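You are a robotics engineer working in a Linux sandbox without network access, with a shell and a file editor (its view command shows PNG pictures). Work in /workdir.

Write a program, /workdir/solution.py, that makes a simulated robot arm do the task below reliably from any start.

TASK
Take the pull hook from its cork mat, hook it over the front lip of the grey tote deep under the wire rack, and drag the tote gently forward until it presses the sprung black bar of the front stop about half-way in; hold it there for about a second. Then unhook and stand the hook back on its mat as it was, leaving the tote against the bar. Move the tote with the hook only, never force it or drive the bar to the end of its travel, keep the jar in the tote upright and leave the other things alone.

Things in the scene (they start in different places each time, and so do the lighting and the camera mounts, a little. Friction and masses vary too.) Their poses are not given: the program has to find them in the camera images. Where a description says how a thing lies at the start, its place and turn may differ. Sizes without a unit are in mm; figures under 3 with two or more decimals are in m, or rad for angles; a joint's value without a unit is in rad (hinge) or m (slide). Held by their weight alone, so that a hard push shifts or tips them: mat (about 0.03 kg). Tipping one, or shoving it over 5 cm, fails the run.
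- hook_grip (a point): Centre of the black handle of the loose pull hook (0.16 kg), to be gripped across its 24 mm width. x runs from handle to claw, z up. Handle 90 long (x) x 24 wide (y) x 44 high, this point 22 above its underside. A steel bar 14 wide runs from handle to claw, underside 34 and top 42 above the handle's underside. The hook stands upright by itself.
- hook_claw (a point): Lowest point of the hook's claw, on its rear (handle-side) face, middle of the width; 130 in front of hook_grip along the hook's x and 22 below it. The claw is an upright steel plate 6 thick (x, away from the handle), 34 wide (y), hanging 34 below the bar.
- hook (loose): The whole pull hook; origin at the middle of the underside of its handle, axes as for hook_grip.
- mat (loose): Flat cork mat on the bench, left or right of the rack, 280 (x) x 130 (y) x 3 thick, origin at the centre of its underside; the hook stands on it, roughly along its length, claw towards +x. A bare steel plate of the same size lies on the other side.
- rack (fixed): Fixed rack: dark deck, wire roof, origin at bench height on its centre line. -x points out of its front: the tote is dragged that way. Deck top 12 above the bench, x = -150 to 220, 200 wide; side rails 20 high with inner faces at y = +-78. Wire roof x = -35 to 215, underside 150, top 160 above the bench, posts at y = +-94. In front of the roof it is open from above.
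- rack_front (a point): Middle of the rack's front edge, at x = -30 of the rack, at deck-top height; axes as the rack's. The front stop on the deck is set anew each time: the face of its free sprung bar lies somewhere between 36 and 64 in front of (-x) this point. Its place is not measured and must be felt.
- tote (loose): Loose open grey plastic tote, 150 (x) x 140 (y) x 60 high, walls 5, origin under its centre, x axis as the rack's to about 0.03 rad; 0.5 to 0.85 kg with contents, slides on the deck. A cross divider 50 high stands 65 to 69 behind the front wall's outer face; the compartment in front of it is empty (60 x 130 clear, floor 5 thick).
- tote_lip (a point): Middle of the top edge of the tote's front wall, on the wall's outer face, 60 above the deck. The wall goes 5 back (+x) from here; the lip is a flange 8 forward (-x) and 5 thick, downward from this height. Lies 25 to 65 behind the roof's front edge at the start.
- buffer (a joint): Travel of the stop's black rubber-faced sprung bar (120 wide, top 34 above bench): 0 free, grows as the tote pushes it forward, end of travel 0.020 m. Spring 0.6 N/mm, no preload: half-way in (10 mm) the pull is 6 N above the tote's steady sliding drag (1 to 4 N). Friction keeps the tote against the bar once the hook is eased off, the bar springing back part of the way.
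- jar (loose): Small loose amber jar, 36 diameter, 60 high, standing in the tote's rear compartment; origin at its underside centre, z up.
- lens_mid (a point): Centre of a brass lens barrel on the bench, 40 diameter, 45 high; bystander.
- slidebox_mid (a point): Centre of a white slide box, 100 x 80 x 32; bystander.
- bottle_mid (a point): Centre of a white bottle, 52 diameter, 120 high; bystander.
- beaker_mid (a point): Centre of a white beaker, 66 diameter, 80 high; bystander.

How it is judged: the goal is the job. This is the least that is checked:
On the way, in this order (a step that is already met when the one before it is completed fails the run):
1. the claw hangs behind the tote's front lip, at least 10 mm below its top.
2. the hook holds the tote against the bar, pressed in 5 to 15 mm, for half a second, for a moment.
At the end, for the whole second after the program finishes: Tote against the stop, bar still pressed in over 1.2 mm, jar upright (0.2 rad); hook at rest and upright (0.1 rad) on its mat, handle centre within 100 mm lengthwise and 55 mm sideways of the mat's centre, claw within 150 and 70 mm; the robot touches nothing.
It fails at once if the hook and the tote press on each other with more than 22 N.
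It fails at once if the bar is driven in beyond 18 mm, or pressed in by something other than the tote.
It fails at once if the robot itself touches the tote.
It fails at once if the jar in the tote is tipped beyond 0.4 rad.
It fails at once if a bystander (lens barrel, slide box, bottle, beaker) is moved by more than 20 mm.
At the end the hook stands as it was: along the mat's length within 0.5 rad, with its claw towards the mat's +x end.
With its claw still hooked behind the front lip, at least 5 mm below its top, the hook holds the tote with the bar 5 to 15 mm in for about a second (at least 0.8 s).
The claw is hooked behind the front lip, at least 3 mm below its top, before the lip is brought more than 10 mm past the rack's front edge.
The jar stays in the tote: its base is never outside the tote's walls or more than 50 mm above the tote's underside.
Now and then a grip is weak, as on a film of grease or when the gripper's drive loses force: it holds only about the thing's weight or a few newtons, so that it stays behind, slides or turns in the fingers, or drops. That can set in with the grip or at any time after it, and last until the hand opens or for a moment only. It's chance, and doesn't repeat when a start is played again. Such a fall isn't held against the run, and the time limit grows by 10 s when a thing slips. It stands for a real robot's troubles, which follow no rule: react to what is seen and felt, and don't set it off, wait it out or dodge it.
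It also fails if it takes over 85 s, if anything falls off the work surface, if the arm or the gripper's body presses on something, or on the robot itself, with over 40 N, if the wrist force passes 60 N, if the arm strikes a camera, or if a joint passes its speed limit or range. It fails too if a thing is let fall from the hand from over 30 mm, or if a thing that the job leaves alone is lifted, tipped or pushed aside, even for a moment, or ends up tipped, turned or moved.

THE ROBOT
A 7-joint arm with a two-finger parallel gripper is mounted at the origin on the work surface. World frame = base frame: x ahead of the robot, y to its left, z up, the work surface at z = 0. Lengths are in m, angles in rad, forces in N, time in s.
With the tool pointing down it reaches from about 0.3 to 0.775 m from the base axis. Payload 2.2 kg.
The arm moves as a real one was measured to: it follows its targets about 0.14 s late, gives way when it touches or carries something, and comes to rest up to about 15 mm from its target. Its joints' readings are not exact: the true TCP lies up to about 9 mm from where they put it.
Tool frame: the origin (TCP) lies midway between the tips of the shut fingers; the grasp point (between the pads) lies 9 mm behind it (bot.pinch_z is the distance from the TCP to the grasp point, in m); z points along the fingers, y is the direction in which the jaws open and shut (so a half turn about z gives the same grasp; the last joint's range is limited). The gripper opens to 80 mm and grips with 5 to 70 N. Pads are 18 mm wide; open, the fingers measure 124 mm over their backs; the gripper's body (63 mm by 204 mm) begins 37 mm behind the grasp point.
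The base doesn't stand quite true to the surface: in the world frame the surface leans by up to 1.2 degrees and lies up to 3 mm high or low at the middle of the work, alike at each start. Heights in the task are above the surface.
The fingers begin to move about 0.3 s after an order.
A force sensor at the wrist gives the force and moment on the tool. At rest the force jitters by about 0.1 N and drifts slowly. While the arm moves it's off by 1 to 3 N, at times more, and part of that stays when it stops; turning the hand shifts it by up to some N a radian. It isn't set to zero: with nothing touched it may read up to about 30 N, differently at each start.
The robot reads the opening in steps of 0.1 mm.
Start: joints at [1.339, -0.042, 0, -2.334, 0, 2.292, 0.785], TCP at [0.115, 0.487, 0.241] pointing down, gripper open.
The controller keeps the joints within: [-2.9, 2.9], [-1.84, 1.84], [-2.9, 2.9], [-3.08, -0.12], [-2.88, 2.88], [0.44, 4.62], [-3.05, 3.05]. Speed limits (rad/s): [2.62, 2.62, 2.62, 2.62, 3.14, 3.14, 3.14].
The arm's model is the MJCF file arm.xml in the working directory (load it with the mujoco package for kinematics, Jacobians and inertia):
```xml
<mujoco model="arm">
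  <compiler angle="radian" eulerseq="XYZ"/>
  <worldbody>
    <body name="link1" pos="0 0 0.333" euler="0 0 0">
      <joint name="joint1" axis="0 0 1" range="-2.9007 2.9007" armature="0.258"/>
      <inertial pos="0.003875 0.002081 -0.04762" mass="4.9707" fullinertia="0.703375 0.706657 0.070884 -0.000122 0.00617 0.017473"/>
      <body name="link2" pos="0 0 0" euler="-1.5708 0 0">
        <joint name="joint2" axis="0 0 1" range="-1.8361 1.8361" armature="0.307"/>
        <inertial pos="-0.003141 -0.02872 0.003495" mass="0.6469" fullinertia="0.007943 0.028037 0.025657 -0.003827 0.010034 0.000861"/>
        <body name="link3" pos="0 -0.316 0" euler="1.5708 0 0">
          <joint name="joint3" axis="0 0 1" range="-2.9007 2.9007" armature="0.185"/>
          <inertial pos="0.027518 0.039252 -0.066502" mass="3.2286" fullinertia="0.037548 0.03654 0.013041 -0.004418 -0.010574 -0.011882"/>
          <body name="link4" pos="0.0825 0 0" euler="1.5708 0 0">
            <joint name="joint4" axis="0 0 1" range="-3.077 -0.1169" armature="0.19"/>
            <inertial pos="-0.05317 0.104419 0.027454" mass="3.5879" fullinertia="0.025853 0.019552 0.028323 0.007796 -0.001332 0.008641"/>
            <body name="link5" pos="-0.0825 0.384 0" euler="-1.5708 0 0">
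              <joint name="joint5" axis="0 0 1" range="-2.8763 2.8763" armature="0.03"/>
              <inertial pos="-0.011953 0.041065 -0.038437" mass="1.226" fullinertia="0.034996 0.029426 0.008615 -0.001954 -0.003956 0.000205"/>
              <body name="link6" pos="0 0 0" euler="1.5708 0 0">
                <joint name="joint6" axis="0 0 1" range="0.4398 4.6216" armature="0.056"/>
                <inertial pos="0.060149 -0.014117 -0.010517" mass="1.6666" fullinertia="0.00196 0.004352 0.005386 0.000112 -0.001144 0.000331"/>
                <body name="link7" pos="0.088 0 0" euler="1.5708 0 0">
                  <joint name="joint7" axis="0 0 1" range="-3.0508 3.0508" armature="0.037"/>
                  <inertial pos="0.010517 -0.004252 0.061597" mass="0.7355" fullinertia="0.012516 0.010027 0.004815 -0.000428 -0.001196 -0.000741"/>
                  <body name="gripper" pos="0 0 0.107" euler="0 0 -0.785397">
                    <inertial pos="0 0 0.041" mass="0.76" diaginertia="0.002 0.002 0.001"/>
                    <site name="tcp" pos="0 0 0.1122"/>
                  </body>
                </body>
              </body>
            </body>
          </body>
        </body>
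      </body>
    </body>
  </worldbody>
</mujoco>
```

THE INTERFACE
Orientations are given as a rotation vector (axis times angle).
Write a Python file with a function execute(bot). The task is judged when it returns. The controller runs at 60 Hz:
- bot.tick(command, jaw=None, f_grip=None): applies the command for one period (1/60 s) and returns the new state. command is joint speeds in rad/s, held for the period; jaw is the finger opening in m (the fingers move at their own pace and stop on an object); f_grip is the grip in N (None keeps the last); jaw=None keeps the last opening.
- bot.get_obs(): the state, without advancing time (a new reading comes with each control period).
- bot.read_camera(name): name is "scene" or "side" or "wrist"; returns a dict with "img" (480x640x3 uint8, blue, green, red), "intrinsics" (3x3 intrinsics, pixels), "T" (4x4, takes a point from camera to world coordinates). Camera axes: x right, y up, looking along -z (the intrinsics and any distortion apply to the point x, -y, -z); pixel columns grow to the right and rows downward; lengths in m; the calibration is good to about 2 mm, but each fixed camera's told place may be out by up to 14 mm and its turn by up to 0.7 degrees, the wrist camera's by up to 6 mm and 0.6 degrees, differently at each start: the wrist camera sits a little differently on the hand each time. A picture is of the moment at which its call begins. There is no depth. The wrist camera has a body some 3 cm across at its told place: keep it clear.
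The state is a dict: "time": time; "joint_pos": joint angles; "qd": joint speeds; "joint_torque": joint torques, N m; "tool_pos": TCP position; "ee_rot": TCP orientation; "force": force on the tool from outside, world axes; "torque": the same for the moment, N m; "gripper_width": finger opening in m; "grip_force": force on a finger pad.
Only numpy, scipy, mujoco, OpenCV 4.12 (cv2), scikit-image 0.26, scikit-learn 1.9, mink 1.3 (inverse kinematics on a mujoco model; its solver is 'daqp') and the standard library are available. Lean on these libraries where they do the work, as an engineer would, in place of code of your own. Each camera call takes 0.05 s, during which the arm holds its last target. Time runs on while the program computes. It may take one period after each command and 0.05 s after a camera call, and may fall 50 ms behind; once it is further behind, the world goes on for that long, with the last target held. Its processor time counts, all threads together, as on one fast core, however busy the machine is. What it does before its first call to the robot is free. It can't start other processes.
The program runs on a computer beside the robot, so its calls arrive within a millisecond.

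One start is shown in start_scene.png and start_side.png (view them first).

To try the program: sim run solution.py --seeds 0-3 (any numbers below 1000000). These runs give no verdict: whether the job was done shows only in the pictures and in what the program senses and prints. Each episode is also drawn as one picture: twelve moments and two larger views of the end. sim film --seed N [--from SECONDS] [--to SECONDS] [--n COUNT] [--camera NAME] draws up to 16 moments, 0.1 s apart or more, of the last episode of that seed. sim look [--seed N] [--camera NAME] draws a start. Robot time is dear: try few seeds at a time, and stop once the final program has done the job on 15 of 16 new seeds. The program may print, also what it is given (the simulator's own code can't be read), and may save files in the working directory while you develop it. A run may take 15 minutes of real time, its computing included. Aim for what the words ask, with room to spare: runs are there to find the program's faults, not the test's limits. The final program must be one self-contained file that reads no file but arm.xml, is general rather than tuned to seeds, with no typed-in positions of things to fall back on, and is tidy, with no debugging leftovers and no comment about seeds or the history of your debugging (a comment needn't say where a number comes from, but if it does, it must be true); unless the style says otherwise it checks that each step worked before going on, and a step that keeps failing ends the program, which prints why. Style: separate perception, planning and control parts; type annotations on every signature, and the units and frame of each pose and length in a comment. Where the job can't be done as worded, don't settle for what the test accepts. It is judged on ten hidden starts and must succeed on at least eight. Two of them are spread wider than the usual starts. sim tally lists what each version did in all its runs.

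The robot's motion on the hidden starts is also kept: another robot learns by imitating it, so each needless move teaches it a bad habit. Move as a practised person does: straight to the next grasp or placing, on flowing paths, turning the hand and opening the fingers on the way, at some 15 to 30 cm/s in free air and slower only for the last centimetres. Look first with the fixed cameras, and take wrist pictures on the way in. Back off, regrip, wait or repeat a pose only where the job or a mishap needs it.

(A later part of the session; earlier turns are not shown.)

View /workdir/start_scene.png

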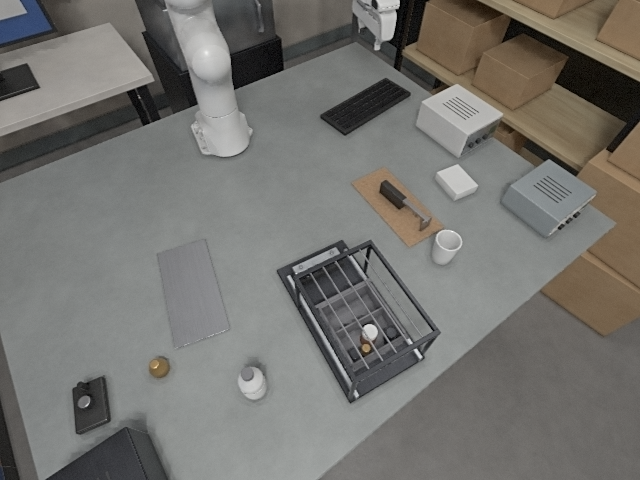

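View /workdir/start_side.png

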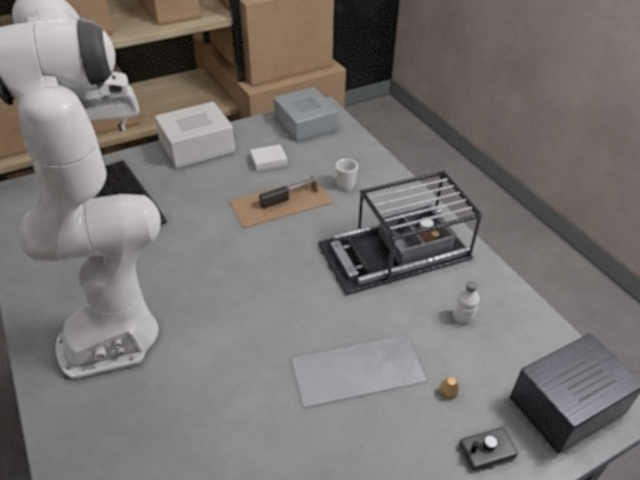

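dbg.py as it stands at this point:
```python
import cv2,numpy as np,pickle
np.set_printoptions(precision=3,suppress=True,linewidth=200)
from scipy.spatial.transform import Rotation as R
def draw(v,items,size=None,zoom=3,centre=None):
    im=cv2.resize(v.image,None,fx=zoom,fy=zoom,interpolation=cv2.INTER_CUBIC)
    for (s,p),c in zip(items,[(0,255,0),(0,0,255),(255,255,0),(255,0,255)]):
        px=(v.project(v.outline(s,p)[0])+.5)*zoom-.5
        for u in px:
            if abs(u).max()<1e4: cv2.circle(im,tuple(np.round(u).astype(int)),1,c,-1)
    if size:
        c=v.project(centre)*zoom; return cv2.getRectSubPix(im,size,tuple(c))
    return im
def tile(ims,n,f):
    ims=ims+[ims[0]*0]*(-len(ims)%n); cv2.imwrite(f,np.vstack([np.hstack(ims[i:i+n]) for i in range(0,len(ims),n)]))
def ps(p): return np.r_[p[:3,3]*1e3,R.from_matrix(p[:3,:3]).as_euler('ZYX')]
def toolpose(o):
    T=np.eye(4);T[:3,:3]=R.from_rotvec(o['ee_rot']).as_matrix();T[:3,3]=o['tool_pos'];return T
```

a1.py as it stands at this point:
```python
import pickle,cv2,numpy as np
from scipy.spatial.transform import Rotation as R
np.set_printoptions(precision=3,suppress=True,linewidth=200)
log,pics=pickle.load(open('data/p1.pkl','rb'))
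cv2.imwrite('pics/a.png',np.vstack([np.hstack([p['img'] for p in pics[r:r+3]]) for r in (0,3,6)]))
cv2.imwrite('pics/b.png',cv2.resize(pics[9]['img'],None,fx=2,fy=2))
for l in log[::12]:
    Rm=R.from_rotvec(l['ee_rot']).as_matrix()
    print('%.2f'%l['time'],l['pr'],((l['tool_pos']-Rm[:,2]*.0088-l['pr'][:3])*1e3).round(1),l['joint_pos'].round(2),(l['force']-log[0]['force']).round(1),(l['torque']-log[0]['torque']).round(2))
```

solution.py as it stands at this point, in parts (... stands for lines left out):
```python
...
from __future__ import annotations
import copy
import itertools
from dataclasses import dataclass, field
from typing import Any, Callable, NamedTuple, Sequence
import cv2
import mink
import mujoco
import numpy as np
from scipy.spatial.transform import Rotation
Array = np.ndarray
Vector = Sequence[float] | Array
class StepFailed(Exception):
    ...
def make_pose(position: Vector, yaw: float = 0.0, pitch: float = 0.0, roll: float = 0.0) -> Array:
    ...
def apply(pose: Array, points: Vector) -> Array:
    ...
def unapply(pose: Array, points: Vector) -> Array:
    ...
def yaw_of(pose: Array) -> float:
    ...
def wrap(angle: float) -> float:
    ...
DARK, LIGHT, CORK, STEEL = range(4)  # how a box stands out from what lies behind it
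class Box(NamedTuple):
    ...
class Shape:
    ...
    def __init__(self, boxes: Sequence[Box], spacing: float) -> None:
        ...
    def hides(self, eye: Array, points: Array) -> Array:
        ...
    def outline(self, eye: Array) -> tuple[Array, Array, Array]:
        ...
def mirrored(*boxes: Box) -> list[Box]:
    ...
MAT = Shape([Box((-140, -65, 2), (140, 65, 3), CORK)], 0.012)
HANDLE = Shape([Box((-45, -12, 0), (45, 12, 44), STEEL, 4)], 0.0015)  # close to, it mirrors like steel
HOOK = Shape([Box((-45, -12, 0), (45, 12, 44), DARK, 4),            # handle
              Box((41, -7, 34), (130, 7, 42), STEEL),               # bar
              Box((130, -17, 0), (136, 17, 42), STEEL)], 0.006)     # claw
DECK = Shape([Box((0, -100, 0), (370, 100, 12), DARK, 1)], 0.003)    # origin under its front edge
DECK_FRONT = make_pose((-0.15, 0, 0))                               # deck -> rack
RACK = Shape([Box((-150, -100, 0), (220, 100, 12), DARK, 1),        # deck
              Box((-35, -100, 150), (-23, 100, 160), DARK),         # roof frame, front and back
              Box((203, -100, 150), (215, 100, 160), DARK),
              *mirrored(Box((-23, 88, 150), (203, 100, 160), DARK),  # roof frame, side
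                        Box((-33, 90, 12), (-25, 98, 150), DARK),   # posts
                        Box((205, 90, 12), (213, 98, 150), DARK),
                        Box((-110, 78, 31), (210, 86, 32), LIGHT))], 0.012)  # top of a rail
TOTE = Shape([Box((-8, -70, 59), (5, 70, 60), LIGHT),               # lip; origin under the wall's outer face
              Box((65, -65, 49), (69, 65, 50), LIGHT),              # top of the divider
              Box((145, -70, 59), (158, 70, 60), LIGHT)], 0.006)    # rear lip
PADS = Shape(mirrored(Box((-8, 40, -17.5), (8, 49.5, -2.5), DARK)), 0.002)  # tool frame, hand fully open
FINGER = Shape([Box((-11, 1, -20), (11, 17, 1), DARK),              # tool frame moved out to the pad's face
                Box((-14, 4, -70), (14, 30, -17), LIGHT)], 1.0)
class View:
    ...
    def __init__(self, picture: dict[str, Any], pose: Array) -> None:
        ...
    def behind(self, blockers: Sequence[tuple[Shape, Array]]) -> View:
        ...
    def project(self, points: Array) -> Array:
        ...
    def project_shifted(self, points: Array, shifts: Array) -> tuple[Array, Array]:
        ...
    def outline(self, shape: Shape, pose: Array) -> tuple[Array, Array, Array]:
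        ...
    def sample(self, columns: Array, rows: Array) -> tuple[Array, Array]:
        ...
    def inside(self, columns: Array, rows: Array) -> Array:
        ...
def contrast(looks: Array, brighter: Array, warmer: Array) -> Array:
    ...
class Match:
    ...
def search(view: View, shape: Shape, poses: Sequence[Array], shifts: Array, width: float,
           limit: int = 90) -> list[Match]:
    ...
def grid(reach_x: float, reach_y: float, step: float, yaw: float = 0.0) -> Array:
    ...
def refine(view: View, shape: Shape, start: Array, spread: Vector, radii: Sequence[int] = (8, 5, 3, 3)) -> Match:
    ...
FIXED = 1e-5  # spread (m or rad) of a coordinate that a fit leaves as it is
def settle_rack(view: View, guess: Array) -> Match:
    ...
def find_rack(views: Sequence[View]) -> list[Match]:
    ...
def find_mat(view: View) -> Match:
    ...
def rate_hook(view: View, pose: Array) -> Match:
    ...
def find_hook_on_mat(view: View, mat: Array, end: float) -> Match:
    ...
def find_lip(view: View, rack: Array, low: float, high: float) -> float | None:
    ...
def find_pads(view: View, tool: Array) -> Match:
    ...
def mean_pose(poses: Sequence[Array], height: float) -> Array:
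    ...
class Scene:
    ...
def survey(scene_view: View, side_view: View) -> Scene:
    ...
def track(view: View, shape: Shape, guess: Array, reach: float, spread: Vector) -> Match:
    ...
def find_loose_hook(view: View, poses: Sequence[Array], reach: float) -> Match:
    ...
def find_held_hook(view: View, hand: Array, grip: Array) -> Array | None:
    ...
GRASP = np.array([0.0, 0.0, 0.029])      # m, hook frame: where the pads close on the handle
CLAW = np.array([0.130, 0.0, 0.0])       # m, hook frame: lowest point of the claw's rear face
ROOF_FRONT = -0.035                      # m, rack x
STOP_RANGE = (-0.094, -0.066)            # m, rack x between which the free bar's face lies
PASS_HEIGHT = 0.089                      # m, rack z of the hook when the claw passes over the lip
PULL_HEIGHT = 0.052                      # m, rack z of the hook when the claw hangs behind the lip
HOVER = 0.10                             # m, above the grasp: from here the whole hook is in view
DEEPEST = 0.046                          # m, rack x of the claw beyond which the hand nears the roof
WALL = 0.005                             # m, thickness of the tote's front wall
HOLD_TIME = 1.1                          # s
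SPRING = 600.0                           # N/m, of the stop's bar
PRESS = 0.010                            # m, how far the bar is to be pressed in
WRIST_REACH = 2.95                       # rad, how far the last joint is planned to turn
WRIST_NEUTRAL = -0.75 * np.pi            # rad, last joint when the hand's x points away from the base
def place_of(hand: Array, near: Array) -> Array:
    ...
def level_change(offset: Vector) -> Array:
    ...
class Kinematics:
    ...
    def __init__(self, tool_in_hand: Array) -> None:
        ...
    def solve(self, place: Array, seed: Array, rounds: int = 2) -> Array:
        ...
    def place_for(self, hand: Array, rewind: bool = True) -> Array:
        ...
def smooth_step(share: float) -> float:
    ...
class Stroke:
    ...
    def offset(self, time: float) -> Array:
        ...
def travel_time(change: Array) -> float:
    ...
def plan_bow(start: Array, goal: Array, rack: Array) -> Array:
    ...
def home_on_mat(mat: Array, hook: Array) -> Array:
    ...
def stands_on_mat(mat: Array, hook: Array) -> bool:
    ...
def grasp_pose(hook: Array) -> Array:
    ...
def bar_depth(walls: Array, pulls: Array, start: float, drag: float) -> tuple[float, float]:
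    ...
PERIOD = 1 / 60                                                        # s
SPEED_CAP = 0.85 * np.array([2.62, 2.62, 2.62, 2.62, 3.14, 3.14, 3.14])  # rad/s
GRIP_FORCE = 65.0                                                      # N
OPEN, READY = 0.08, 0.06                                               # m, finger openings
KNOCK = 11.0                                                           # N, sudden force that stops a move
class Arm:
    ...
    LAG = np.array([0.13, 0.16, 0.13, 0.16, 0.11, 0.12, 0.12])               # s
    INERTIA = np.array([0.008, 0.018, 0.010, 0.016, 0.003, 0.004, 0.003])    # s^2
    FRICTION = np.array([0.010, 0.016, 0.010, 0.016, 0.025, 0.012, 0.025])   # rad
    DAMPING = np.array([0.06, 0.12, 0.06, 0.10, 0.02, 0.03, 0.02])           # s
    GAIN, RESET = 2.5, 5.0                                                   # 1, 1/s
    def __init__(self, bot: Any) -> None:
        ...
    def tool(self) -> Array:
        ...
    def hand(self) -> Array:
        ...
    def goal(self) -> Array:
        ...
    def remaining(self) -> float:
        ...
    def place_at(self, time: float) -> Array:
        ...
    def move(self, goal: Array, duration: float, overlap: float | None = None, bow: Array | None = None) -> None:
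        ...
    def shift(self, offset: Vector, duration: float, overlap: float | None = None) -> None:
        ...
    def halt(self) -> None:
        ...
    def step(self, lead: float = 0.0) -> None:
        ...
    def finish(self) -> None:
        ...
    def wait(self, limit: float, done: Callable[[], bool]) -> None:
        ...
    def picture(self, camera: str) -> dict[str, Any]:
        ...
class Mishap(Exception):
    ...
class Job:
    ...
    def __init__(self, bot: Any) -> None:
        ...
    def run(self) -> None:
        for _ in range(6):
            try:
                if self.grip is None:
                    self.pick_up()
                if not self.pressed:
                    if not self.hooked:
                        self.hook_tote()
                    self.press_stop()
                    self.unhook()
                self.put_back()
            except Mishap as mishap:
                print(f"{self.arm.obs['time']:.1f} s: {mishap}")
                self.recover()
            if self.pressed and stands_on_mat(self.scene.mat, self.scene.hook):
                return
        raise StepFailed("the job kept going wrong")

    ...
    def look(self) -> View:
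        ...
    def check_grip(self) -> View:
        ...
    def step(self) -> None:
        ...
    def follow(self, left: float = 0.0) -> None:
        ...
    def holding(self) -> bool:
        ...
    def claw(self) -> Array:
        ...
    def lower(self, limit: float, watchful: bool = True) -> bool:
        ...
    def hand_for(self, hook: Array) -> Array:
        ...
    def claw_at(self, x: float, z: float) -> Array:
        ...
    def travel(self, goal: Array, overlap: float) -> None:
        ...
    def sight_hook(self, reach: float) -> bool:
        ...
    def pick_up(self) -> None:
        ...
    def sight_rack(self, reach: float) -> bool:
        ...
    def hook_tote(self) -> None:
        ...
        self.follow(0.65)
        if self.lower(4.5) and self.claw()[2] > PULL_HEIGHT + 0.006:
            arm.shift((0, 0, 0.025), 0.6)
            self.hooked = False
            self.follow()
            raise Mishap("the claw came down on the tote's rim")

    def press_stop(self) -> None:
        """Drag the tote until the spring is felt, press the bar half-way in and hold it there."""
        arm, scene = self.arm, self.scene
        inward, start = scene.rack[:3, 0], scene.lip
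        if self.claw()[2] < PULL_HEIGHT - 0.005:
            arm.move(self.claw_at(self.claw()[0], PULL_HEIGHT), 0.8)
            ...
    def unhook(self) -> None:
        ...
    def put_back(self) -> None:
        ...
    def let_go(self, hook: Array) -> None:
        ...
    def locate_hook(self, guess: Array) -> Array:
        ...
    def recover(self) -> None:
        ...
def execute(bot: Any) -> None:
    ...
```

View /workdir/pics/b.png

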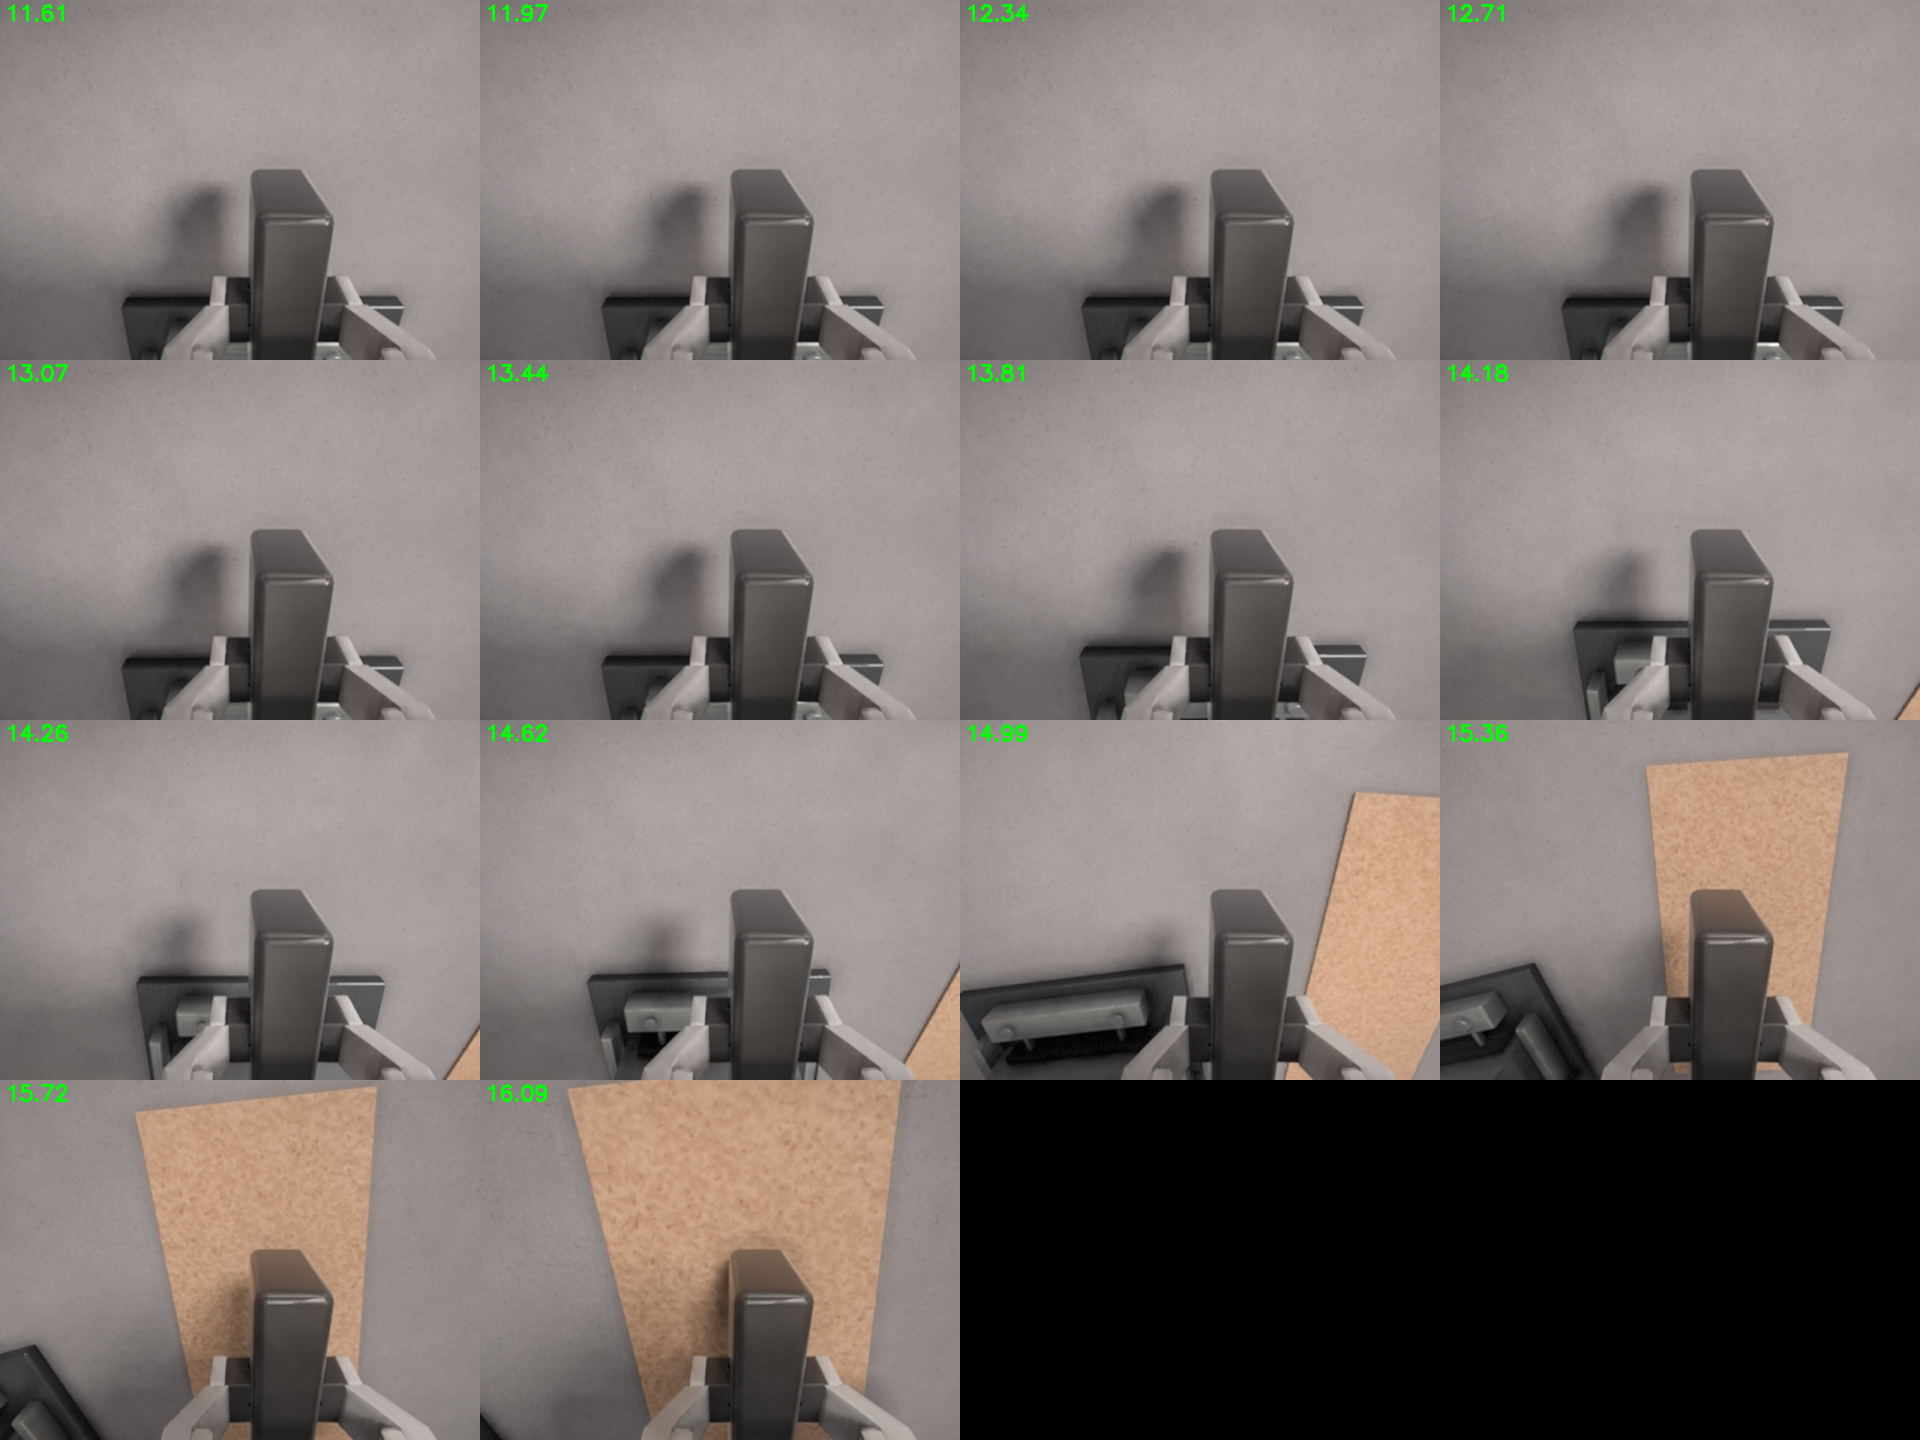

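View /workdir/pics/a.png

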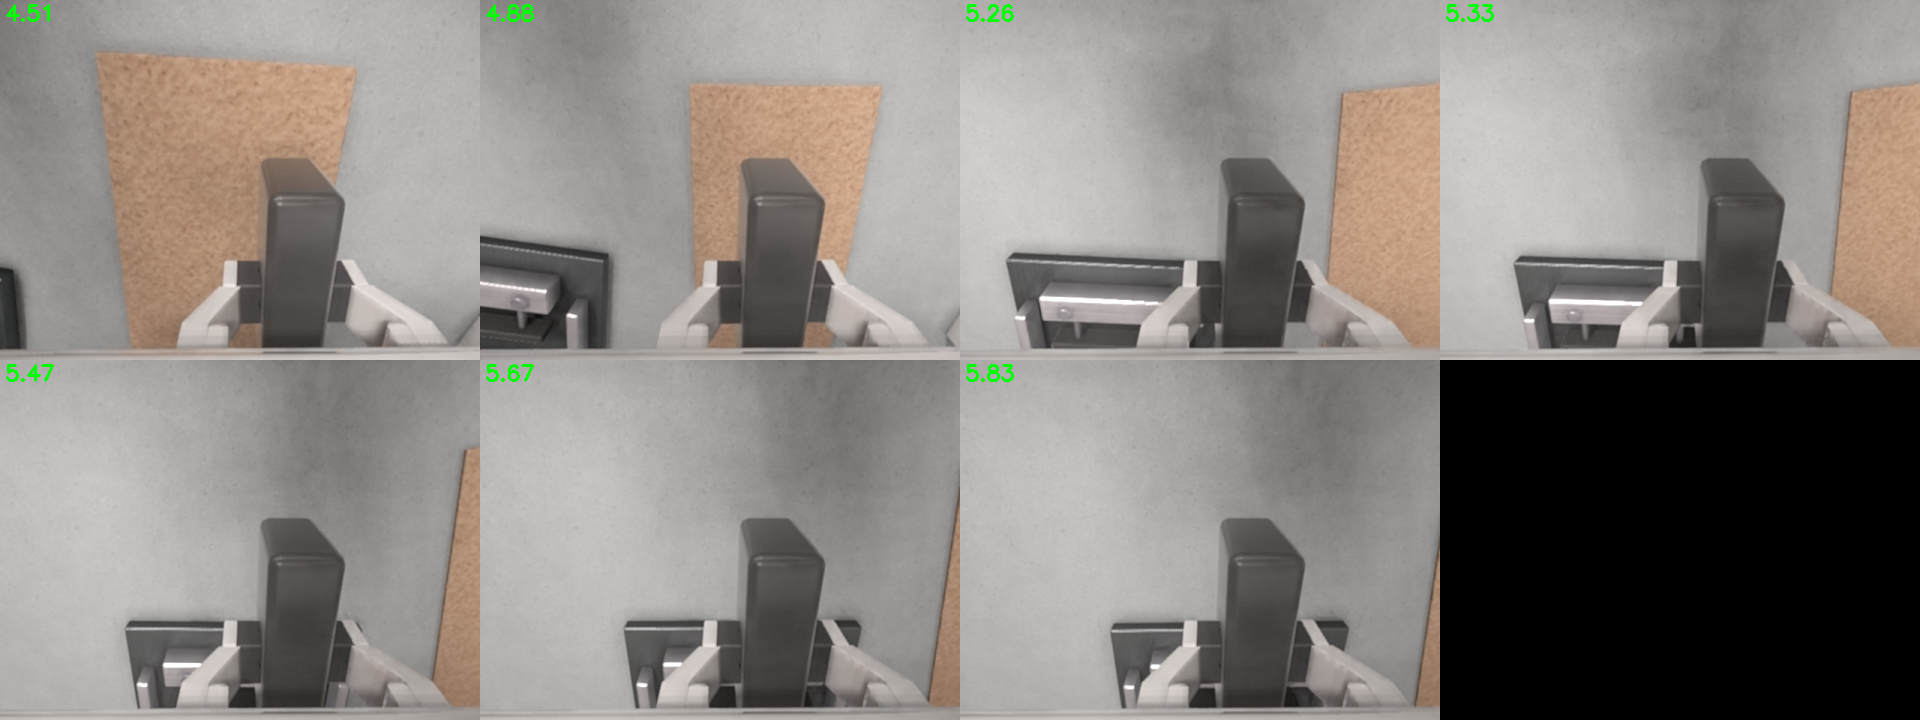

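```bash
cd /workdir; cat > lib.py <<'E'
from solution import *;from dbg import *;import sys
H=np.linalg.inv(make_pose((0,0,-.0088),0,np.pi))
class Run:
    def __init__(s,k):
        s.log,s.pics=pickle.load(open(f'data/run{k}.pkl','rb'));p=s.pics[2];T=toolpose(p['obs'])
        s.mount=-unapply(T,find_pads(View(p,p['T']),T).pose[:3,3]);s.t=np.array([l['time'] for l in s.log])
        s.wrist=[p for p in s.pics[3:] if p['name']=='wrist']
    def fn(s,p): return s.log[min(np.searchsorted(s.t,p['obs']['time']),len(s.t)-1)]['fn']
    def hand(s,p): return toolpose(p['obs'])@H
    def view(s,p,hold=False):
        tool=toolpose(p['obs']);w=p['obs']['gripper_width']
        bl=[(FINGER,tool@make_pose((0,0,0),t)@make_pose((0,w/2,0))) for t in (0,np.pi)]
        if hold: bl.append((HANDLE,tool@H@make_pose(-GRASP)))
        return View(p,make_pose(tool[:3,:3]@s.mount)@p['T']).behind(bl)
def rect(v,pose,z,x0,x1,y=.11,res=.0004):
    X,Y=np.meshgrid(np.arange(x0,x1,res),np.arange(y,-y,-res));P=apply(pose,np.stack([X,Y,X*0+z],-1));u=v.project(P).astype('f4')
    im=cv2.remap(v.image,u,None,cv2.INTER_CUBIC)
    for x in np.arange(np.ceil(x0*100),x1*100):
        c=int(round((x/100-x0)/res));im[::4,c]=(0,255,0);cv2.putText(im,'%d'%x,(c-10,12),0,.33,(0,0,255))
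    return im
E
cat > t5.py <<'E'
from lib import *
A=[]
for k,rk in ((0,(612.1,-153.3,7.6,-.14)),(1,(585.6,-29.7,6.8,.137)),(2,(637.4,78.2,5,-.121)),(3,(645.3,-65.8,6.2,.026)),(5,(615.8,88.5,5.3,-.072))):
    r=Run(k);rack=make_pose(np.array(rk[:3])/1e3,rk[3]);print(k)
    P=[p for p in r.wrist if 'hook_tote' in r.fn(p)];p=P[-1];v=r.view(p,1)
    d=refine(v,DECK,rack@DECK_FRONT,(.01,.01,.005,.005,.005,.02)).pose@np.linalg.inv(DECK_FRONT);A.append(rect(v,d,.034,-.16,-.04))
    for p in [P[-1]]+[p for p in r.wrist if 'press_stop' in r.fn(p)][1::2]:
        v=r.view(p,1);m=refine(v,DECK,d@DECK_FRONT,(.01,.01,1e-5,1e-5,1e-5,.02));print('  %.1f'%p['obs']['time'],ps(np.linalg.inv(rack@DECK_FRONT)@m.pose)[[0,1,3]],'%.2f'%m.score,'wall %.1f'%(unapply(m.pose,apply(r.hand(p),CLAW-GRASP))[0]*1e3-155),'F %.1f'%(p['obs']['force']@rack[:3,0]))
tile(A,5,'pics/a.png')
# force-travel plot
im=np.full((900,1500,3),255,np.uint8)
for i,(k,rk) in enumerate(((0,(612.1,-153.3,7.6,-.14)),(1,(585.6,-29.7,6.8,.137)),(2,(637.4,78.2,5,-.121)),(3,(645.3,-65.8,6.2,.026)),(5,(615.8,88.5,5.3,-.072)))):
    r=Run(k);rack=make_pose(np.array(rk[:3])/1e3,rk[3]);L=[l for l in r.log if 'press_stop' in l['fn'] or 'unhook' in l['fn']]
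    w=np.array([unapply(rack,apply(toolpose(l)@H,CLAW-GRASP))[0]-.005 for l in L]);f=np.array([l['force']@rack[:3,0] for l in L]);f-=f[0]
    cv2.polylines(im,[np.c_[(w+.115)*1e4,170+i*175-f*15].astype(np.int32)],False,(200,0,0));im[170+i*175]=0;im[170+i*175-90,::3]=0
im[::3,50::100]=0;cv2.imwrite('pics/b.png',im)
E
python t5.py
```

View /workdir/pics/a.png

View /workdir/pics/b.png

```text
0
  10.1 [-1.4    0.754 -0.005] 0.83 wall 34.5 F 2.6
  10.8 [-1.345  0.659 -0.004] 0.87 wall 19.8 F 2.1
  11.6 [-0.557  0.463 -0.001] 0.90 wall -16.8 F 5.7
  12.3 [0.157 0.179 0.003] 0.93 wall -49.0 F 5.6
  13.0 [ 0.557 -0.061  0.006] 0.88 wall -66.6 F 6.2
  13.8 [ 0.872 -0.181  0.008] 0.91 wall -81.9 F 9.3
  14.5 [ 0.9   -0.245  0.009] 0.93 wall -85.1 F 9.4
  15.2 [ 0.88  -0.23   0.009] 0.93 wall -85.3 F 10.6
1
  7.2 [ 0.754  1.062 -0.018] 0.51 wall 33.7 F 0.1
  7.9 [-0.909 -0.314 -0.003] 0.74 wall 16.5 F 0.1
  8.7 [-0.171 -0.679 -0.001] 0.75 wall -21.2 F 3.6
  9.4 [ 0.526 -0.951  0.003] 0.81 wall -51.2 F 3.7
  10.1 [ 0.978 -1.093  0.005] 0.86 wall -68.1 F 4.3
  10.9 [ 1.394 -1.284  0.006] 0.93 wall -84.7 F 4.1
  11.6 [ 3.12  -0.911 -0.01 ] 0.95 wall -99.9 F 7.0
  12.3 [ 3.369 -0.791 -0.013] 0.96 wall -100.2 F 8.5
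2
  7.3 [-0.127  0.743 -0.013] 0.74 wall 25.4 F 0.1
  8.0 [ 0.031  0.294 -0.01 ] 0.78 wall 6.6 F -0.1
  8.8 [ 0.719  0.018 -0.011] 0.87 wall -31.2 F 3.5
  9.5 [ 1.357 -0.024 -0.011] 0.74 wall -55.5 F 2.9
  10.3 [ 0.763 -0.55  -0.002] 0.73 wall -71.3 F 3.2
  11.0 [ 0.857 -0.771  0.002] 0.72 wall -86.3 F 6.8
  11.7 [ 0.866 -0.735  0.001] 0.63 wall -89.4 F 6.1
  12.5 [ 0.666 -0.725  0.001] 0.58 wall -89.3 F 7.9
3
  10.0 [-1.13   1.109 -0.007] 0.81 wall 42.0 F 3.7
  10.7 [-0.102  0.903 -0.007] 0.76 wall 26.4 F 4.3
  11.4 [-1.358  0.452 -0.003] 0.67 wall -8.1 F 7.5
  12.2 [-0.205  0.081 -0.   ] 0.84 wall -43.5 F 8.0
  12.9 [ 0.266 -0.137  0.002] 0.87 wall -61.5 F 8.4
  13.6 [ 0.68  -0.41   0.005] 0.95 wall -78.1 F 8.6
  14.4 [ 2.05  -0.232 -0.005] 1.00 wall -95.7 F 8.6
  15.1 [ 2.332 -0.307 -0.004] 1.00 wall -107.2 F 12.1
  15.8 [ 2.047 -0.302 -0.004] 1.00 wall -107.1 F 12.8
5
  8.7 [-1.18   0.223 -0.001] 0.87 wall 12.5 F 3.6
  9.4 [-1.047  0.109 -0.002] 0.86 wall -2.8 F 6.0
  10.2 [-0.324 -0.107 -0.002] 0.90 wall -40.0 F 6.1
  10.9 [ 0.026 -0.257  0.   ] 0.88 wall -58.7 F 6.0
  11.7 [ 0.212 -0.418  0.002] 0.89 wall -75.2 F 6.6
  12.4 [ 0.446 -0.614  0.001] 0.88 wall -91.6 F 7.1
  13.1 [ 0.765 -0.687  0.   ] 0.85 wall -101.9 F 8.5
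  13.8 [ 0.706 -0.712 -0.001] 0.84 wall -101.9 F 9.6
```

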